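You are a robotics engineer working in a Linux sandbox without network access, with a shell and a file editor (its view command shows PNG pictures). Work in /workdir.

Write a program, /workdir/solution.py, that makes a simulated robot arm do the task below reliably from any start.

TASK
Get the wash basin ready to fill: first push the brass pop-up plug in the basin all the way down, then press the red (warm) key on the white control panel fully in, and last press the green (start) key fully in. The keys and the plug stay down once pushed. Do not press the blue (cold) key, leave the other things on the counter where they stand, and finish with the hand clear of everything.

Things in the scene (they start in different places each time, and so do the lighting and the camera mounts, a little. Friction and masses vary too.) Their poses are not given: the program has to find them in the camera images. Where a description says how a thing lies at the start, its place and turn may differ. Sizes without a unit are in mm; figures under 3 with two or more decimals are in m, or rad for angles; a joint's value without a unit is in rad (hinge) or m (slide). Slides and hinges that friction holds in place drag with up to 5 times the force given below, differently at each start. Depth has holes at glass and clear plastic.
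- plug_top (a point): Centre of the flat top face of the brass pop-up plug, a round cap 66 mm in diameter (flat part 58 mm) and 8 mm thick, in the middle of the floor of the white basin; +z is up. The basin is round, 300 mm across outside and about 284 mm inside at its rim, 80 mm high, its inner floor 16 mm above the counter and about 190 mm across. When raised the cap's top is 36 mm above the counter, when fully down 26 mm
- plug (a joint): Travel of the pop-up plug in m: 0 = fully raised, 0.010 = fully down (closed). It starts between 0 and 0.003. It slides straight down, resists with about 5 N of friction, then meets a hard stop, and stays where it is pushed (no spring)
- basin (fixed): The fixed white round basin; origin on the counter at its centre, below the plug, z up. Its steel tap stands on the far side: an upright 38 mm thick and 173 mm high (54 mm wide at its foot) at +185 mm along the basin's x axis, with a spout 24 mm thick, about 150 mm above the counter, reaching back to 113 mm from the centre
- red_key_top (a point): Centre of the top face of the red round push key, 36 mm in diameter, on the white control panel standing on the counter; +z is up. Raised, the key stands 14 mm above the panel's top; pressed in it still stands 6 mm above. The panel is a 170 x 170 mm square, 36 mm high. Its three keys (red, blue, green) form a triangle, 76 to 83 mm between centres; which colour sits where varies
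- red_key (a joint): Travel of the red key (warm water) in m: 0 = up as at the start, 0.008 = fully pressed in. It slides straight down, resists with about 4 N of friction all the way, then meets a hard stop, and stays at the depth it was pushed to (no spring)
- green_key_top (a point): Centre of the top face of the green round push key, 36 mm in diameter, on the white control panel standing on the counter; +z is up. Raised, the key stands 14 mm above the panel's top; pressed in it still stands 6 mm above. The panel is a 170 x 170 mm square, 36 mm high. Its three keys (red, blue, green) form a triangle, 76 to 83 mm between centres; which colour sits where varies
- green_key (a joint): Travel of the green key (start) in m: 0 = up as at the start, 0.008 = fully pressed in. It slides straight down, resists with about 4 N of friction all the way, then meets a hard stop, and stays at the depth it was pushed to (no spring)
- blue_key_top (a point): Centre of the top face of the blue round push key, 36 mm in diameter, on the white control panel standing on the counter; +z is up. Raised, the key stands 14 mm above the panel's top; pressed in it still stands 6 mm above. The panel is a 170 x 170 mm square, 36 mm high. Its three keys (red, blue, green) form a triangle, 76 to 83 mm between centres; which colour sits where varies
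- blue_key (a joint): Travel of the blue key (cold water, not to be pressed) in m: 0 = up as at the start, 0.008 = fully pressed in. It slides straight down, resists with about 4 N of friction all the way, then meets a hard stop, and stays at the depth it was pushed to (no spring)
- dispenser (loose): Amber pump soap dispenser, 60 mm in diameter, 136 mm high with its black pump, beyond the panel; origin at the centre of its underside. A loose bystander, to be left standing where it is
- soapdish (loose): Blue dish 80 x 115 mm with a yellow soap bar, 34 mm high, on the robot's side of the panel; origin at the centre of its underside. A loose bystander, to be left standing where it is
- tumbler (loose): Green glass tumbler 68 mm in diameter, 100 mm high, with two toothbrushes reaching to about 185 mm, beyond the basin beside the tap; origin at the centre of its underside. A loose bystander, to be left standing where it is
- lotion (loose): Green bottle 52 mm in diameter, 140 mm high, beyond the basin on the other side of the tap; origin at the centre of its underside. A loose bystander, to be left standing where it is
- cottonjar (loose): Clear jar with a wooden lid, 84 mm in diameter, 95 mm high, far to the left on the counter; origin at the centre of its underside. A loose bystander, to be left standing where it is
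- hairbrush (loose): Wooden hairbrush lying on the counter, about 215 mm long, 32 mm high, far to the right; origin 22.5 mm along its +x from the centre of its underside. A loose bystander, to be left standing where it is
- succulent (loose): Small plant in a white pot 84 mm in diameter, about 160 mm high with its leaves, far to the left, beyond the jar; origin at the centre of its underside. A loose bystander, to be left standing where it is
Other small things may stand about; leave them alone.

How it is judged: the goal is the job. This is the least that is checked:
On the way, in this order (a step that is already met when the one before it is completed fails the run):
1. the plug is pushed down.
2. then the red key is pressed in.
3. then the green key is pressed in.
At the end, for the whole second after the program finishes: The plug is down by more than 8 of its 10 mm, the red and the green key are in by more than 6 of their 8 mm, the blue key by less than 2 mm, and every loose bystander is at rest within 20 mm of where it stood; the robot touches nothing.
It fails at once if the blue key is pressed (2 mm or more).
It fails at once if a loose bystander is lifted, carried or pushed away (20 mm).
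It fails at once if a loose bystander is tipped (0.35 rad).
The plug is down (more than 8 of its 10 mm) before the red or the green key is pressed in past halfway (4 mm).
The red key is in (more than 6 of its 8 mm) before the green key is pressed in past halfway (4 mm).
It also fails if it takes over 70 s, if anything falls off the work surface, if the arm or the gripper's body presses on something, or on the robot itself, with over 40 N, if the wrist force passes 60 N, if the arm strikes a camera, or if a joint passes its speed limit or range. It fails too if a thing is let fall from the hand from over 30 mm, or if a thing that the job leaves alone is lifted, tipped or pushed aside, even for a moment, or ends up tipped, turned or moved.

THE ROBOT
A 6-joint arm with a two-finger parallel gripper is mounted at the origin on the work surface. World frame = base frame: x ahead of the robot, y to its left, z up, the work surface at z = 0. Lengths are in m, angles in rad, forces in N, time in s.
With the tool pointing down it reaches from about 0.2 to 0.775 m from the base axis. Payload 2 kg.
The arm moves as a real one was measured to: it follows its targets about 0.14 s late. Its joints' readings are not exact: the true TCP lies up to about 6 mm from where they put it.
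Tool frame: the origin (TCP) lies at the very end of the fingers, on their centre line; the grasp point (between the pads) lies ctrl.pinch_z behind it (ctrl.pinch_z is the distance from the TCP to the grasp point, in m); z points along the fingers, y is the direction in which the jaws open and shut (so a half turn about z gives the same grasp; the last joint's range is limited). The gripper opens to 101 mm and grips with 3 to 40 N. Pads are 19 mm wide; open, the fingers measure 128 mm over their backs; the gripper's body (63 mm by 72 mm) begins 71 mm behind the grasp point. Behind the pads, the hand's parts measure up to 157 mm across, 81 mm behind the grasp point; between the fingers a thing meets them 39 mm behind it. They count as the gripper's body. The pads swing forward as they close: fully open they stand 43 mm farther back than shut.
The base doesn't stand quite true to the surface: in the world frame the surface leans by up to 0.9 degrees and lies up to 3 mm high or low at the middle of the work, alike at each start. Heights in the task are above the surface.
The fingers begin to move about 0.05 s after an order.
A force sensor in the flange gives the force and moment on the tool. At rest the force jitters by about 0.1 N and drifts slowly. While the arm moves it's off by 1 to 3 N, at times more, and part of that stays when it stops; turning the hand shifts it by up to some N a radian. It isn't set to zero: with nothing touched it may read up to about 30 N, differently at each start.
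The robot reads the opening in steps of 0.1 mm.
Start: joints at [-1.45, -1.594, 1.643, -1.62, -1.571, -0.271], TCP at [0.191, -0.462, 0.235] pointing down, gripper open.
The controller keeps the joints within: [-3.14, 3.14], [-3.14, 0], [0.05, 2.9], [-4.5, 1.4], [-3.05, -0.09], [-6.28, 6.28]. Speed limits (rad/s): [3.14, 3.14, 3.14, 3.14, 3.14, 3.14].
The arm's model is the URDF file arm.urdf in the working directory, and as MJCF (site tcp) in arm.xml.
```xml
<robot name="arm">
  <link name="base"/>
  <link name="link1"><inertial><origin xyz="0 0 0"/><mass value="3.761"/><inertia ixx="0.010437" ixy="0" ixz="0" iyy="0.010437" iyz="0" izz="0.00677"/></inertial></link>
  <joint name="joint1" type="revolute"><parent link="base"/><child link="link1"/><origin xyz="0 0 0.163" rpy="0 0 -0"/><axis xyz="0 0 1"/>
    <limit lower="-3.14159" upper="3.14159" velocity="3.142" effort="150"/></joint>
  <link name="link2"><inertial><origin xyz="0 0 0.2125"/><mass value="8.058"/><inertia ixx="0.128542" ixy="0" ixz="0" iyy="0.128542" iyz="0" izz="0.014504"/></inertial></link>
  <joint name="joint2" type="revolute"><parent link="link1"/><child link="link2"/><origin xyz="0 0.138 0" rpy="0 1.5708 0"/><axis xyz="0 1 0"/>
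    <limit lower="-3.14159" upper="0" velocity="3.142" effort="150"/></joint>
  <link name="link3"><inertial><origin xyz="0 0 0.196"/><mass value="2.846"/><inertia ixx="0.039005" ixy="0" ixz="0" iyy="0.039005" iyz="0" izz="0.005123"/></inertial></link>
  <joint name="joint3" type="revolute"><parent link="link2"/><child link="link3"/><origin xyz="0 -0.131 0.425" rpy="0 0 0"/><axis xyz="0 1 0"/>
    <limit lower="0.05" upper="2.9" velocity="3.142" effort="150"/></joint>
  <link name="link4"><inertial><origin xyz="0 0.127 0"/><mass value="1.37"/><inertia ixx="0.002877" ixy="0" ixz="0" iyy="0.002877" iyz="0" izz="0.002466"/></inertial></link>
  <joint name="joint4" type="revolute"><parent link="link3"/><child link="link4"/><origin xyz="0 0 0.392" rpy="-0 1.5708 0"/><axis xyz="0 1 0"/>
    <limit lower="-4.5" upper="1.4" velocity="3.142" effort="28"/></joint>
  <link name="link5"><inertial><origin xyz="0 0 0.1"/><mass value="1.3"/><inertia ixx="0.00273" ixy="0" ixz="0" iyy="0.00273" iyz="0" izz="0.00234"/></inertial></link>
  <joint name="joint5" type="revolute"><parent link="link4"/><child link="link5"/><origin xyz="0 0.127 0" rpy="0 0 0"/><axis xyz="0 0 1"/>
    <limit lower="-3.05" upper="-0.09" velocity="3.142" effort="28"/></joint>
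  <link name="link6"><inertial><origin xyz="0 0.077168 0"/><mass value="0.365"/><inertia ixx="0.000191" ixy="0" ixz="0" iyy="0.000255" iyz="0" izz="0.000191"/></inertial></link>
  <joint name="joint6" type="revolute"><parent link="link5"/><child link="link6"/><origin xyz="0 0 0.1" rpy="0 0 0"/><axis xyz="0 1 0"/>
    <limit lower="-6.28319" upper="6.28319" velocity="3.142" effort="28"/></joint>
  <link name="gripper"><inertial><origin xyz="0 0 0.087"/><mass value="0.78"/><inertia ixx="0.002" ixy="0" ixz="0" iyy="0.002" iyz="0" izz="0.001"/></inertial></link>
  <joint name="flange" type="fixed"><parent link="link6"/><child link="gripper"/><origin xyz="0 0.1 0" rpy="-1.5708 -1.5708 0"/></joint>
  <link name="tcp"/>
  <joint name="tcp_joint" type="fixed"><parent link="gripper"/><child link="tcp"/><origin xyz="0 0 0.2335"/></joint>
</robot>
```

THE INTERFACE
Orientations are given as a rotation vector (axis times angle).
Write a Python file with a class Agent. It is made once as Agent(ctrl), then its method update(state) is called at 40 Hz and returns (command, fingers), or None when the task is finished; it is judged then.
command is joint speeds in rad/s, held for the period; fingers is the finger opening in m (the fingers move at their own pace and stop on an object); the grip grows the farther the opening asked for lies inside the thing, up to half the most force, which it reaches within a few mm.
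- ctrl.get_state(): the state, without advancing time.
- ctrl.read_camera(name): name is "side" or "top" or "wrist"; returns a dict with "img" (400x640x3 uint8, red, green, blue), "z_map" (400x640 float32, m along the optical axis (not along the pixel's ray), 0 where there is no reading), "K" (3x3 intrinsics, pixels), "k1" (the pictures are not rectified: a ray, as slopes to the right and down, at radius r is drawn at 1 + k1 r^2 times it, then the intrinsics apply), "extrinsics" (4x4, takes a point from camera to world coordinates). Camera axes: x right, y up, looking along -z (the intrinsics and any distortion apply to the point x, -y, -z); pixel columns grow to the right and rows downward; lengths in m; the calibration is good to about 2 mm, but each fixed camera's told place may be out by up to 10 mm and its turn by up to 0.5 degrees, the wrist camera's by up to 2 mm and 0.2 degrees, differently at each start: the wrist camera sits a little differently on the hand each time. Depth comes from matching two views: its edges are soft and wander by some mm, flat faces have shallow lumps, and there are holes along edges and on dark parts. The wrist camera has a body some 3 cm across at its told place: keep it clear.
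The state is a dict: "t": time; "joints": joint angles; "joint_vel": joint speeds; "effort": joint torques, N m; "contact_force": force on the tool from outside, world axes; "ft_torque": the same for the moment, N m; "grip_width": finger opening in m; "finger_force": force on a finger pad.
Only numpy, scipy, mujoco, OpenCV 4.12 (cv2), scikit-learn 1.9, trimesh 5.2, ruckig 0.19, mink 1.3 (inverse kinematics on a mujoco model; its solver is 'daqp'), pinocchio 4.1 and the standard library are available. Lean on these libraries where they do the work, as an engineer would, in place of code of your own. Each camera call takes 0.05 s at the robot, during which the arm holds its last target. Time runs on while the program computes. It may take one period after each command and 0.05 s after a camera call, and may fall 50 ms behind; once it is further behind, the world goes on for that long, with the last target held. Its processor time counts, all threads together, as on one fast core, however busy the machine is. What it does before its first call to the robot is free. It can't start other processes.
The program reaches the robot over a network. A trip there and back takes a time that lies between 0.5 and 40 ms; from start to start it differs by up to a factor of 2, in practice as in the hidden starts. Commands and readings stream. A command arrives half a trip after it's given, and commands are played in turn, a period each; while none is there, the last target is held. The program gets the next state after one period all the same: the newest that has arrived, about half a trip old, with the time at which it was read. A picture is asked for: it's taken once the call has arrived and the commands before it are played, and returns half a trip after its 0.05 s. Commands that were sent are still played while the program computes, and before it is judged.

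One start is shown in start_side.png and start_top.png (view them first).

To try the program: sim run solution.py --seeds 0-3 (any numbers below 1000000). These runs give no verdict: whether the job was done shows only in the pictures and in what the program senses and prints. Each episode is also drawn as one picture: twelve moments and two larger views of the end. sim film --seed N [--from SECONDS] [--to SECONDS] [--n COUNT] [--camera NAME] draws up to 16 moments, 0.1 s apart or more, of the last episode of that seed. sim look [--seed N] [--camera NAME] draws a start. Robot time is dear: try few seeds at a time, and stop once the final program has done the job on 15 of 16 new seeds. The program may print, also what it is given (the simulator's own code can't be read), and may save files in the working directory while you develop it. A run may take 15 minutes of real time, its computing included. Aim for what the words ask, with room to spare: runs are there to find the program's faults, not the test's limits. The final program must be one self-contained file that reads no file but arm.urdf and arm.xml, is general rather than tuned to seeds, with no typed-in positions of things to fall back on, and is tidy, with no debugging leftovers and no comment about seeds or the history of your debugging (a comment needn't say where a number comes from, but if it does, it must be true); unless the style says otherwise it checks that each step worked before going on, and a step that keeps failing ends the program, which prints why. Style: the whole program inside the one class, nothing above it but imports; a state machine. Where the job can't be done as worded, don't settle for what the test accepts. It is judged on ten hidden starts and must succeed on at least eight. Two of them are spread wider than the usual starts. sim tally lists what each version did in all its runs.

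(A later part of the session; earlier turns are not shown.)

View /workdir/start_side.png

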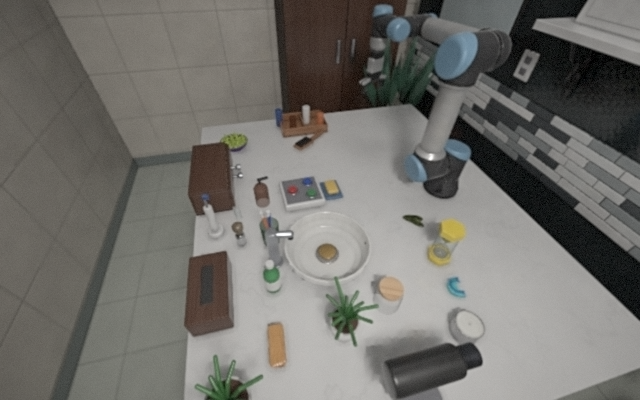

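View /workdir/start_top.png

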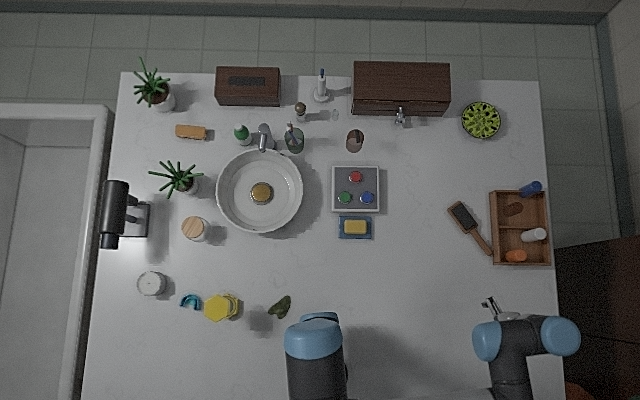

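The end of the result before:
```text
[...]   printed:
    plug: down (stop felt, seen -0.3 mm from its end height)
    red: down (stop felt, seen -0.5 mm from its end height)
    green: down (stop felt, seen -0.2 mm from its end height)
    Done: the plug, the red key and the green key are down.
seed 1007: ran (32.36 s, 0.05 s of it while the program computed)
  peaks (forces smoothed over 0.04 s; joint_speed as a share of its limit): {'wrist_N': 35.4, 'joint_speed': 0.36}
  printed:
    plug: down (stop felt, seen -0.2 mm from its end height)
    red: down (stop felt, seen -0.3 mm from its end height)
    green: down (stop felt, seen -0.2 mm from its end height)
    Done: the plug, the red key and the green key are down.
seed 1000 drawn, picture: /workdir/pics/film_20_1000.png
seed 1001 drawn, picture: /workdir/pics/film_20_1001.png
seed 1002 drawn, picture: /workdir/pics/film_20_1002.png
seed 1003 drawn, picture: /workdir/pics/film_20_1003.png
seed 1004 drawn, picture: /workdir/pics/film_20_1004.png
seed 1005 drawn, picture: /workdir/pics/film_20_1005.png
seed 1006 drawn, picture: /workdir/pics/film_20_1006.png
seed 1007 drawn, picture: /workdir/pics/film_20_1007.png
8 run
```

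```bash
cd /workdir; sim run solution.py --seeds 1008-1015 | grep -v drawn; for s in $(seq 1000 1015); do p=$(sim look --seed $s --camera top | awk '{print $2}'); cp $p data/s_$s.png; done
python - <<'E'
import cv2,glob,numpy as np
for k in range(4):
    rows=[]
    for s in range(1000+4*k,1004+4*k):
        f=cv2.imread(glob.glob(f'pics/film_*_{s}.png')[0]);e=f[675:]
        st=cv2.imread(f'data/s_{s}.png');st=cv2.resize(st,(720,450))[:,60:660]
        rows.append(np.hstack([e,st])[:400])
    cv2.imwrite(f'e{k}.png',np.vstack(rows))
E
```

View /workdir/e0.png

View /workdir/e1.png

View /workdir/e2.png

View /workdir/e3.png

```text
seed 1008: ran (32.23 s, 0.05 s of it while the program computed)
  peaks (forces smoothed over 0.04 s; joint_speed as a share of its limit): {'wrist_N': 33.57, 'joint_speed': 0.3}
  printed:
    plug: down (stop felt, seen -0.2 mm from its end height)
    red: down (stop felt, seen -0.2 mm from its end height)
    green: down (stop felt, seen +0.0 mm from its end height)
    Done: the plug, the red key and the green key are down.
seed 1009: ran (33.03 s, 0.05 s of it while the program computed)
  peaks (forces smoothed over 0.04 s; joint_speed as a share of its limit): {'wrist_N': 35.93, 'joint_speed': 0.29}
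  printed:
    plug: down (stop felt, seen -0.2 mm from its end height)
    red: down (stop felt, seen -0.1 mm from its end height)
    green: down (stop felt, seen -0.3 mm from its end height)
    Done: the plug, the red key and the green key are down.
seed 1010: ran (33.66 s, 0.05 s of it while the program computed)
  peaks (forces smoothed over 0.04 s; joint_speed as a share of its limit): {'wrist_N': 33.38, 'joint_speed': 0.54}
  printed:
    plug: down (stop felt, seen -0.1 mm from its end height)
    red: down (stop felt, seen -0.3 mm from its end height)
    green: down (stop felt, seen -0.2 mm from its end height)
    Done: the plug, the red key and the green key are down.
seed 1011: ran (32.36 s, 0.05 s of it while the program computed)
  peaks (forces smoothed over 0.04 s; joint_speed as a share of its limit): {'wrist_N': 34.6, 'joint_speed': 0.26}
  printed:
    plug: down (stop felt, seen -0.1 mm from its end height)
    red: down (stop felt, seen -0.1 mm from its end height)
    green: down (stop felt, seen -0.2 mm from its end height)
    Done: the plug, the red key and the green key are down.
seed 1012: ran (34.18 s)
  peaks (forces smoothed over 0.04 s; joint_speed as a share of its limit): {'wrist_N': 33.62, 'joint_speed': 0.29}
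  printed:
    plug: down (stop felt, seen -0.1 mm from its end height)
    red: down (stop felt, seen -0.2 mm from its end height)
    green: down (stop felt, seen -0.1 mm from its end height)
    Done: the plug, the red key and the green key are down.
seed 1013: ran (32.21 s)
  peaks (forces smoothed over 0.04 s; joint_speed as a share of its limit): {'wrist_N': 36.16, 'joint_speed': 0.28}
  printed:
    plug: down (stop felt, seen -0.2 mm from its end height)
    red: down (stop felt, seen -0.1 mm from its end height)
    green: down (stop felt, seen -0.1 mm from its end height)
    Done: the plug, the red key and the green key are down.
seed 1014: ran (34.26 s)
  peaks (forces smoothed over 0.04 s; joint_speed as a share of its limit): {'wrist_N': 35.0, 'joint_speed': 0.29}
  printed:
    plug: down (stop felt, seen -0.3 mm from its end height)
    red: down (stop felt, seen -0.2 mm from its end height)
    green: down (stop felt, seen +0.0 mm from its end height)
    Done: the plug, the red key and the green key are down.
seed 1015: ran (33.11 s)
  peaks (forces smoothed over 0.04 s; joint_speed as a share of its limit): {'wrist_N': 36.44, 'joint_speed': 0.3}
  printed:
    plug: down (stop felt, seen -0.2 mm from its end height)
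    red: down (stop felt, seen -0.2 mm from its end height)
    green: down (stop felt, seen -0.2 mm from its end height)
    Done: the plug, the red key and the green key are down.
8 run
```

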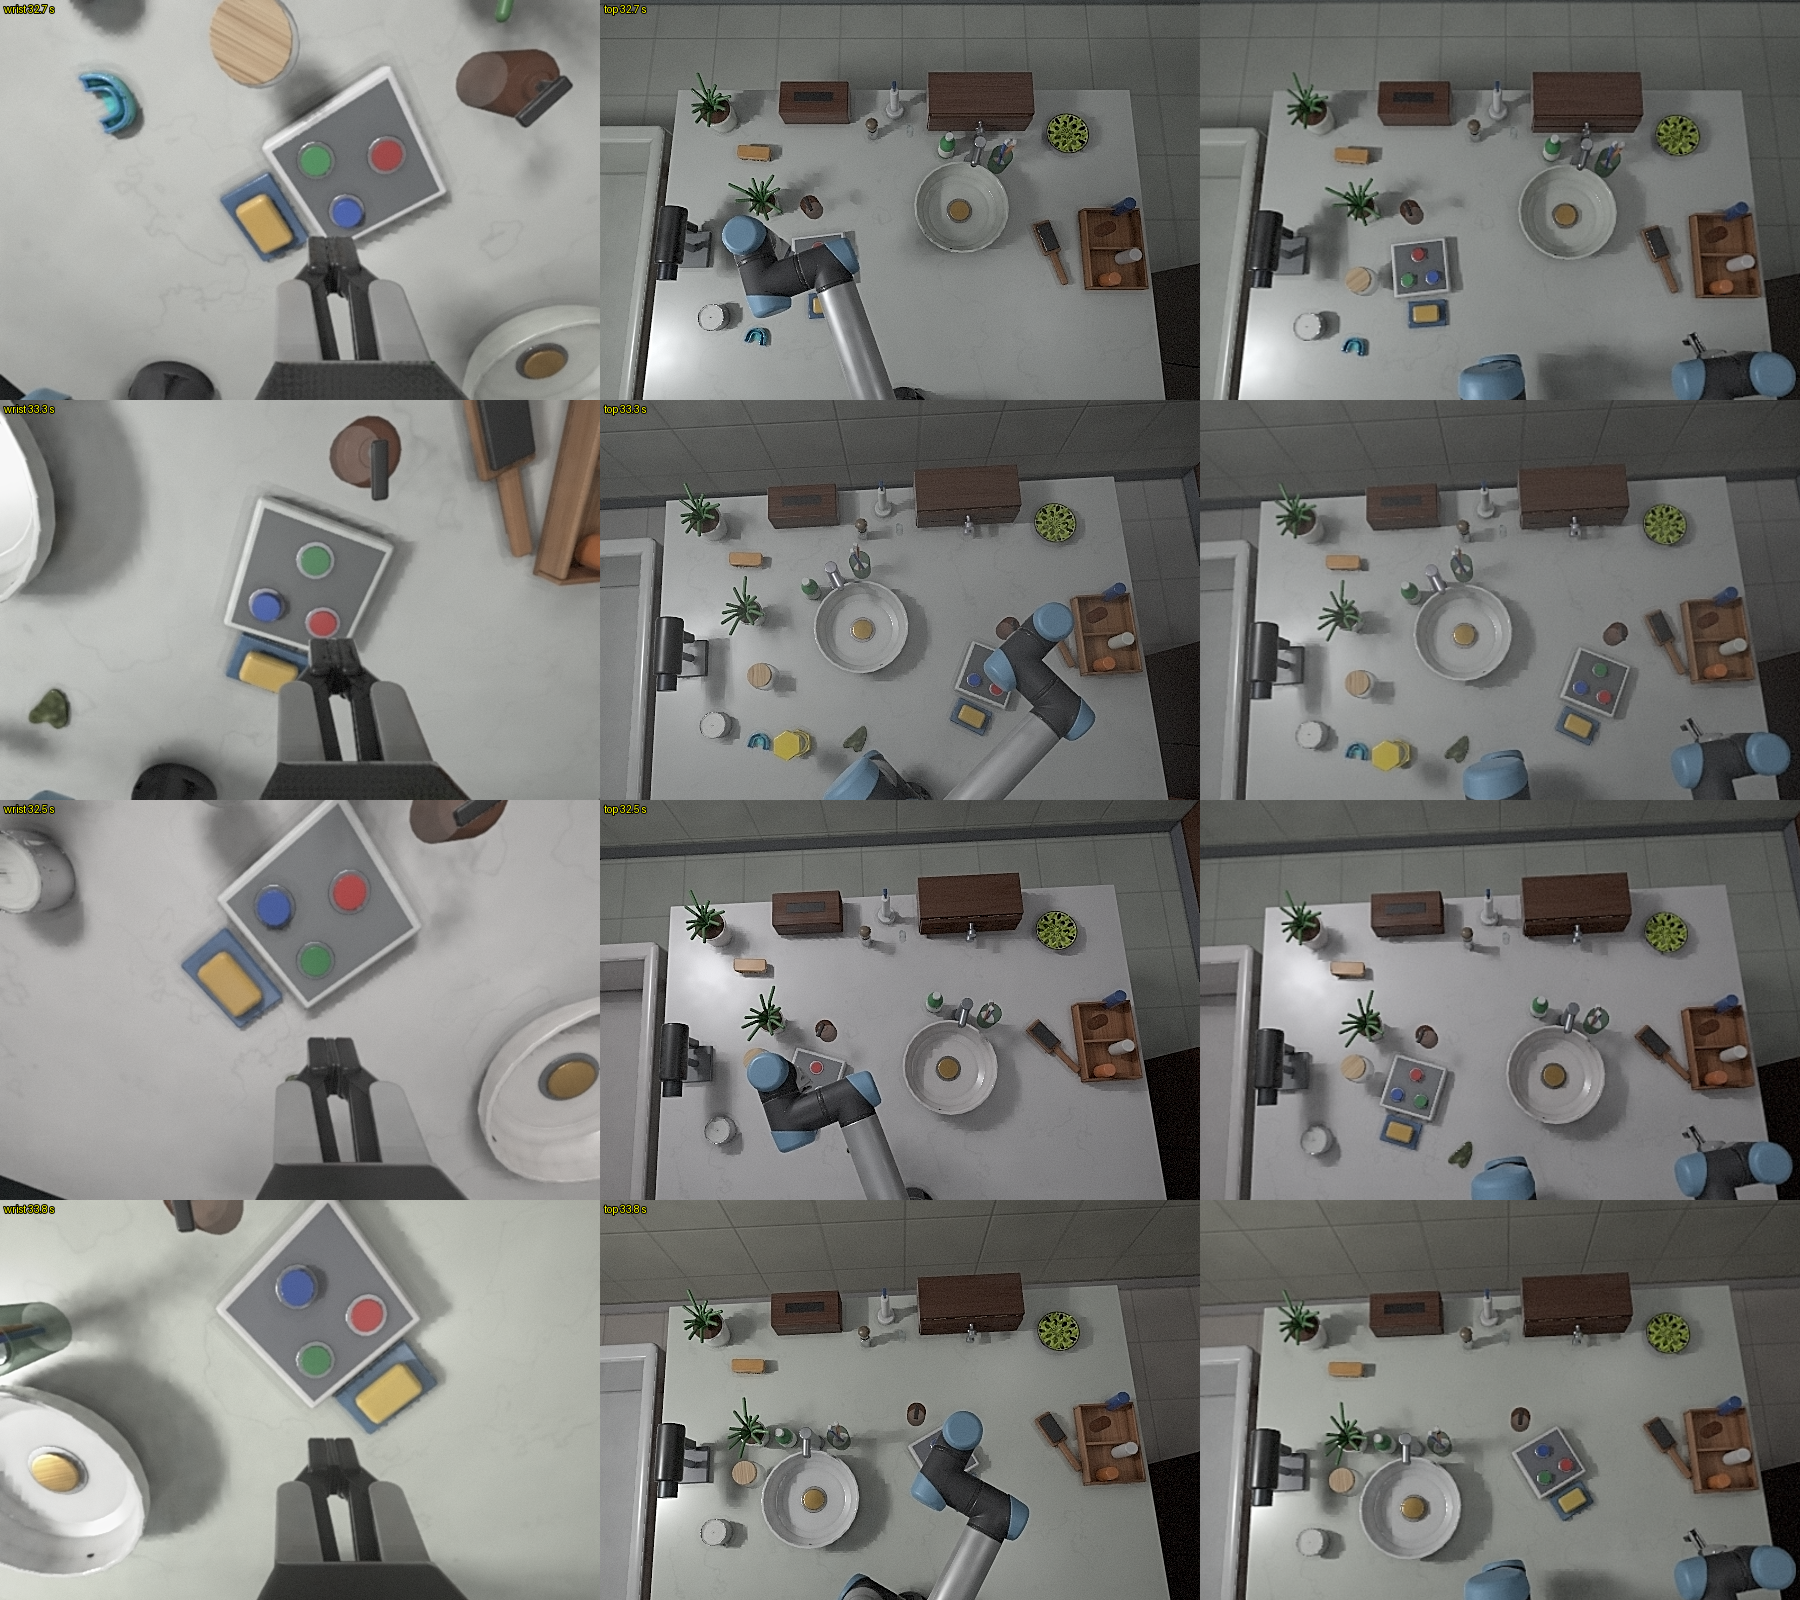

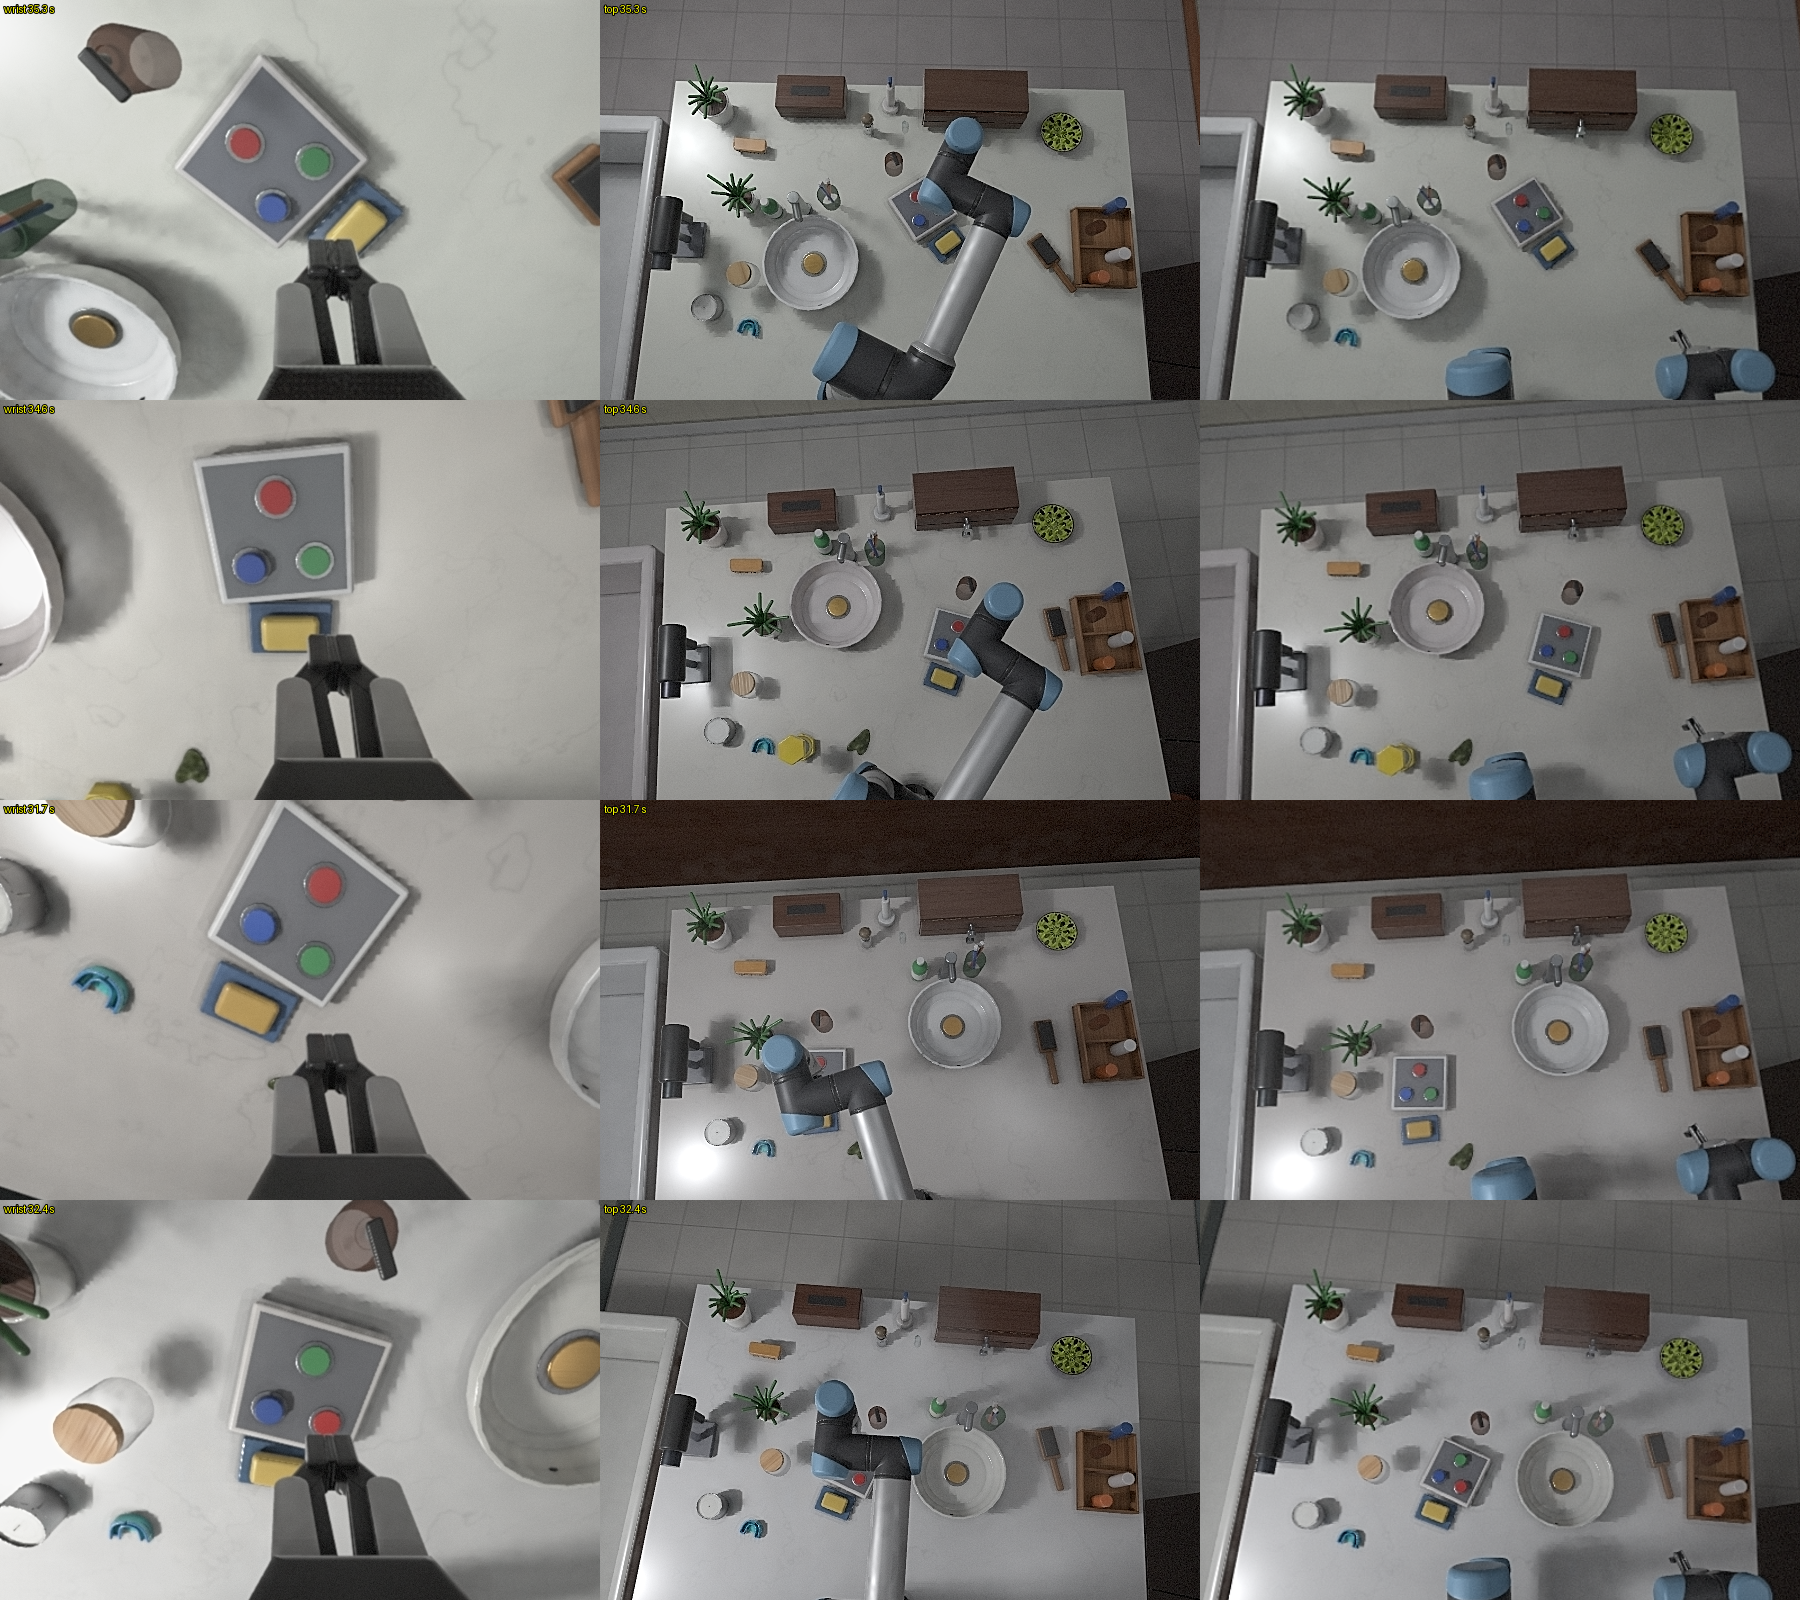

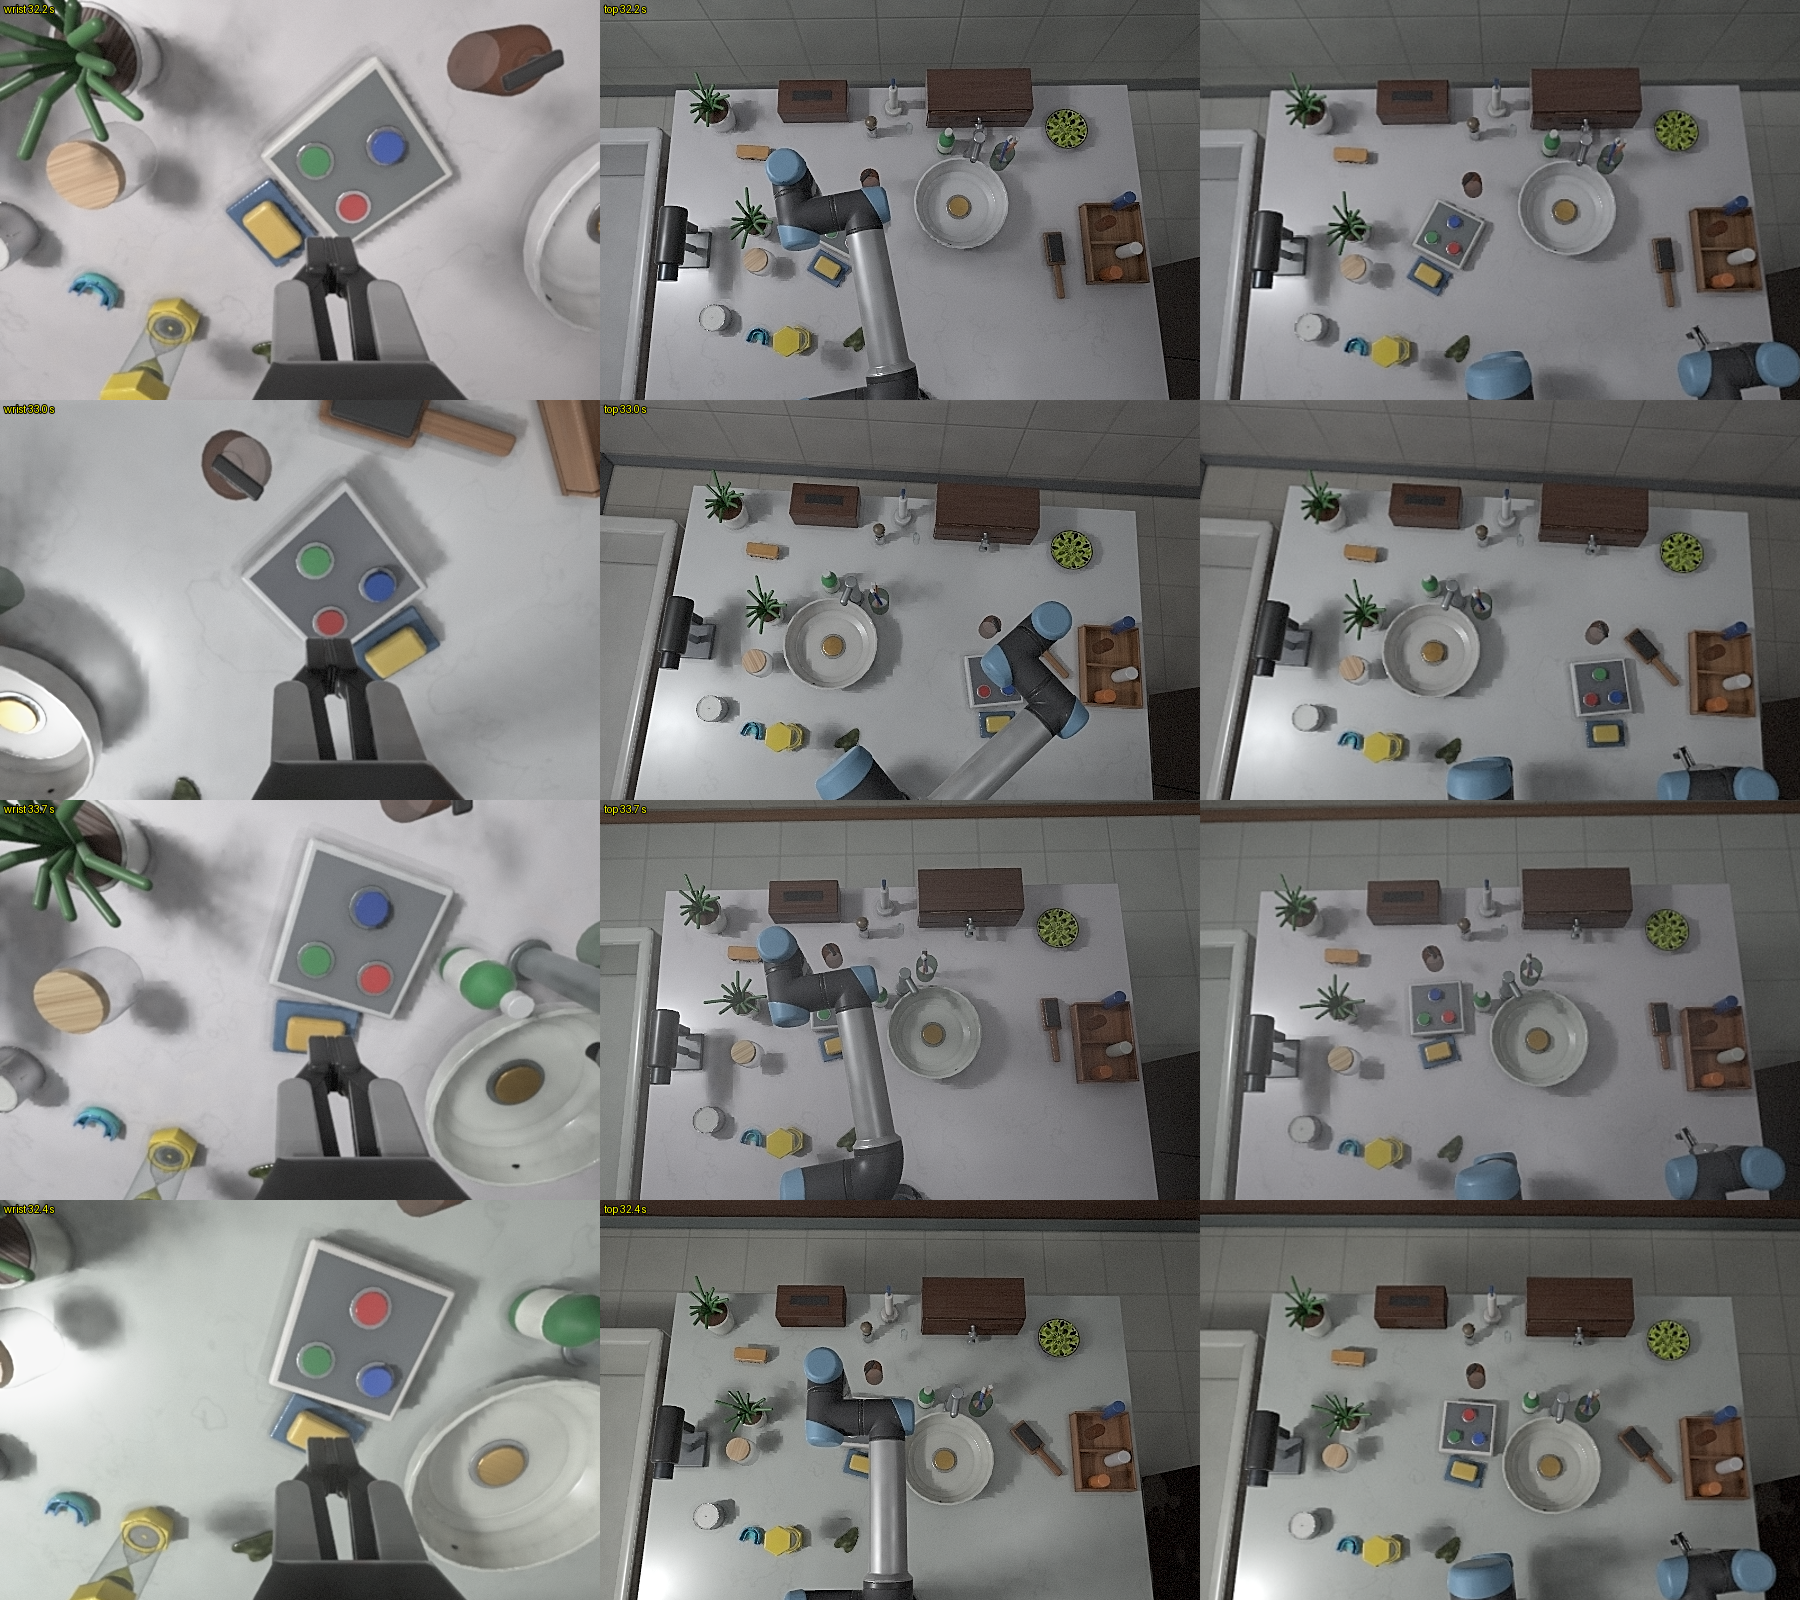

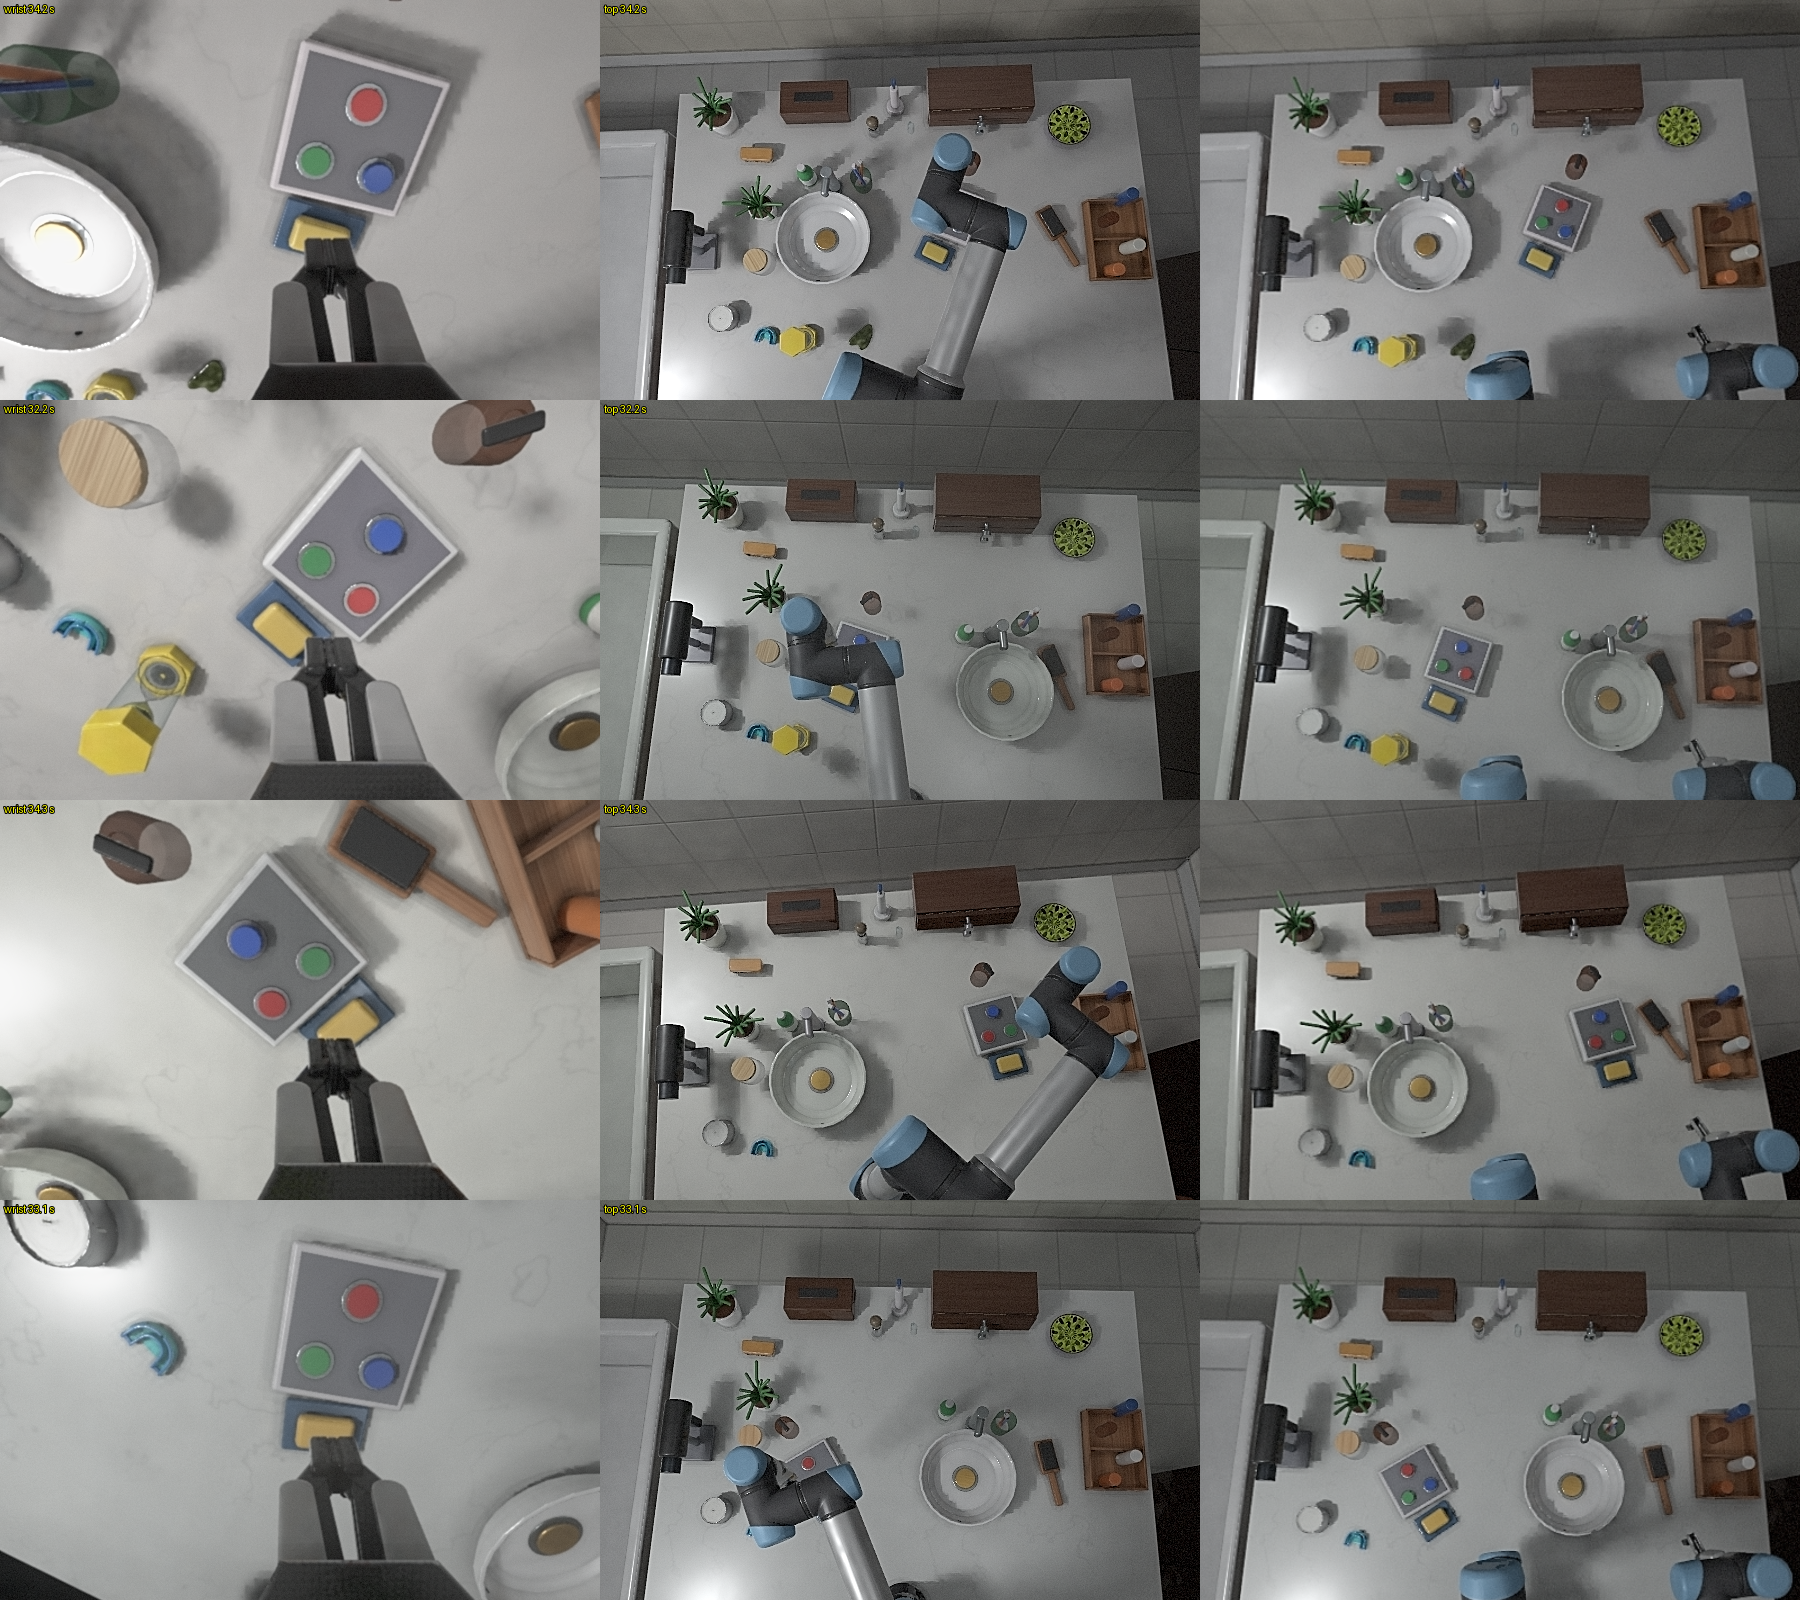

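```bash
cd /workdir; sim tally; rm -rf data probe.py an.py hook.py dbg.py off.py vw.py fl.py stress.py m.png w.png e[0-3].png __pycache__; sed -n 1,200p solution.py; ls
```

```text
version 1, probe.py: 4 runs, on seeds 0-3; peak wrist force 0 N, highest fall 0 mm, largest shift of a thing to be left alone 0 mm
version 2, dbg.py: 2 runs, on seeds 0-1; peak wrist force 1 N, highest fall 0 mm, largest shift of a thing to be left alone 0 mm
version 3, dbg.py: 2 runs, on seeds 0-1; peak wrist force 39 N, highest fall 0 mm, largest shift of a thing to be left alone 0 mm
version 4, dbg.py: 4 runs, on seeds 2-5; peak wrist force 36 N, highest fall 0 mm, largest shift of a thing to be left alone 0 mm
version 5, solution.py as it stands: 16 runs, on seeds 1000-1015; peak wrist force 36 N, highest fall 0 mm, largest shift of a thing to be left alone 0 mm
import itertools

import cv2
import mink
import mujoco
import numpy as np
from ruckig import InputParameter, Ruckig, Trajectory
from scipy.spatial import cKDTree


class Agent:
    """Pushes the basin's plug down, then presses the red key, then the green key.

    A fixed camera finds the three targets roughly (survey). Each one then goes through
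        approach -> aim -> tare -> press -> verify
    with the shut fingertips as the pusher, and the hand finally rises clear (finish).
    A state is a method that runs once a period, whenever no queued motion is left to play.
    The tool always points down, so a pose is (x, y, z, yaw).
    """

    DT = 0.025
    ORDER = ("plug", "red", "green")
    MAX_TRIES = 3
    DEADLINE = 64.0

    # Radius of the cap, its height over the flat face around it when fully down,
    # and the radius within which that face is sought. Round the keys that face is a
    # grey plate, over which they stand about 1 mm less than over the panel's top.
    PLUG = {"radius": 0.033, "down": 0.010, "surround": 0.085}
    KEY = {"radius": 0.018, "down": 0.005, "surround": 0.055}
    KEY_HUES = {"red": 0.0, "green": 130.0, "blue": 225.0}
    KEY_MIN_SATURATION = {"red": 0.23, "green": 0.17, "blue": 0.25}
    KEY_HEIGHT = 0.050
    KEY_SPACING = 0.080
    DOWN_TOLERANCE = 0.001

    TRAVEL_Z = 0.26
    LOOK_GAP = 0.11
    LOOK_STEP = 0.03
    PRESS_GAP = 0.008
    SETTLE_TIME = 0.35
    AMPLE_CLEARANCE = 0.06
    REACH = (0.18, 0.80)

    # Friction may reach 25 N; what holds nearly all of PRESS_FORCE is taken for the hard stop.
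    PRESS_FORCE = 30.0
    RETRY_FORCE_STEP = 2.0
    STOP_MARGIN = 2.0
    STOP_TIME = 0.3
    PRESS_SPEED = 0.008
    PRESS_GAIN = 0.0003
    PRESS_STROKE = 0.032
    PRESS_TIME = 12.0
    BUMP_FORCE = 15.0

    def __init__(self, ctrl):
        self.ctrl = ctrl
        model = mujoco.MjModel.from_xml_path("arm.xml")
        self.arm = mink.Configuration(model)
        self.limits = [mink.ConfigurationLimit(model),
                       mink.VelocityLimit(model, {f"joint{i}": 2.5 for i in range(1, 7)})]
        self.tool_task = mink.FrameTask("tcp", "site", position_cost=1.0, orientation_cost=0.5)

        self.sensed = ctrl.get_state()
        self.arm.update(np.array(self.sensed["joints"]))
        tool = self.arm.get_transform_frame_to_world("tcp", "site").as_matrix()
        self.pose = np.append(tool[:3, 3], np.arctan2(tool[1, 0], tool[0, 0]))
        self.camera_in_tool = (np.linalg.inv(tool) @ ctrl.read_camera("wrist")["extrinsics"])[:3, 3]

        self.state = self.survey
        self.path = []
        self.todo = list(self.ORDER)
        self.failures = 0
        self.places = {}
        self.obstacles = None
        self.top_z = self.KEY_HEIGHT
        self.forces = []
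        self.force_zero = self.sensed["contact_force"][2]
        self.press_began = 0.0

    def update(self, state):
        self.sensed = state
        self.forces.append(state["contact_force"][2])
        self.supervise()
        if not self.path:
            self.state()
        if self.state is None:
            return None
        if self.path:
            self.pose = self.path.pop(0)
        return self.joint_speeds(), 0.0

    # ---------------------------------------------------------------- states

    def survey(self):
        """Find the basin, the keys and the tall things; a second try uses the side camera."""
        image, points = self.look("side" if self.failures == 1 else "top")
        radius = np.linalg.norm(points[..., :2], axis=-1)
        reachable = (radius > self.REACH[0]) & (radius < self.REACH[1])
        counter = reachable & (np.abs(points[..., 2]) < 0.035)
        height = self.height_over_face(points, points[counter][::7], (0.015, 0.008, 0.005))
        plug = self.find_basin(points, height)
        keys = self.find_keys(self.to_hsv(image, counter), points, height, reachable)
        if plug is None or keys is None:
            self.retry(self.survey, f"the {'basin' if plug is None else 'panel'} was not found")
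            return
        self.places = {"plug": plug, **keys}
        self.obstacles = cKDTree(points[height > 0.065])
        self.failures = 0
        self.state = self.approach

    def approach(self):
        """Cross over everything and come down to where the wrist camera sees the target."""
        place = self.places[self.todo[0]]
        yaw = self.clearest_yaw(place)
        self.move(self.at_height(self.TRAVEL_Z),
                  [*place, self.TRAVEL_Z, yaw],
                  [*place, self.KEY_HEIGHT + self.LOOK_GAP, yaw])
        self.state = self.aim

    def aim(self):
        """Measure the cap from close by and bring the fingertips just over its middle."""
        name = self.todo[0]
        centre = self.find_cap(name)
        if centre is None:
            self.move(self.at_height(self.pose[2] + self.LOOK_STEP))
            self.retry(self.aim, f"{name}: not seen by the wrist camera")
            return
        self.places[name], self.top_z = centre[:2], centre[2]
        self.move([*centre[:2], self.top_z + self.PRESS_GAP, self.pose[3]])
        self.state = self.tare

    def tare(self):
        """Zero the force reading while the hand stands still over the cap."""
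        self.force_zero = np.mean(self.forces[-4:])
        self.press_began = self.sensed["t"]
        self.state = self.press

    def press(self):
        """Push down, ever slower as the force grows, until the hard stop holds the hand."""
        push = np.array(self.forces[-round(self.STOP_TIME / self.DT):]) - self.force_zero
        wanted = self.PRESS_FORCE + self.failures * self.RETRY_FORCE_STEP
        stopped = push.min() > wanted - self.STOP_MARGIN
        spent = (self.pose[2] < self.top_z - self.PRESS_STROKE
                 or self.sensed["t"] > self.press_began + self.PRESS_TIME)
        if not (stopped or spent):
            speed = min(self.PRESS_GAIN * (wanted - push[-1]), self.PRESS_SPEED)
            self.pose = self.at_height(self.pose[2] - speed * self.DT)
            return
        self.move(self.at_height(self.top_z + self.LOOK_GAP))
        if stopped:
            self.state = self.verify
        else:
            self.retry(self.aim, f"{self.todo[0]}: no hard stop was felt")

    def verify(self):
        """Go on only if the cap is seen standing at its fully pressed height."""
        name = self.todo[0]
        travel_left = self.measure_travel_left(name)
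        if travel_left is None:
            self.move(self.at_height(self.pose[2] + self.LOOK_STEP))
            self.retry(self.verify, f"{name}: not seen after the press")
            return
        if travel_left > self.DOWN_TOLERANCE:
            self.retry(self.aim, f"{name}: still {travel_left * 1000:.1f} mm from fully down")
            return
        print(f"{name}: down (stop felt, seen {travel_left * 1000:+.1f} mm from its end height)")
        self.todo.pop(0)
        self.failures = 0
        if self.todo:
            self.state = self.approach
        else:
            self.leave("Done: the plug, the red key and the green key are down.")

    def finish(self):
        self.state = None

    # ---------------------------------------------------------------- failures

    def supervise(self):
        """Break off when time runs out or when the hand meets something on its way down."""
        if self.state == self.finish:
            return
        if self.sensed["t"] > self.DEADLINE:
            self.leave("Gave up: out of time.")
        elif self.path:
            if self.path[0][2] >= self.pose[2]:
                self.force_zero = self.forces[-1]
            elif self.forces[-1] - self.force_zero > self.BUMP_FORCE:
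                self.move(self.at_height(self.TRAVEL_Z))
                self.retry(self.approach, f"{self.todo[0]}: the hand met something on its way down")

    def retry(self, state, reason):
        self.failures += 1
        if self.failures < self.MAX_TRIES:
            print(f"Trying again: {reason}.")
            self.state = state
        else:
            self.leave(f"Gave up: {reason}.")

arm.urdf
arm.xml
pics
solution.py
start_side.png
start_top.png
```

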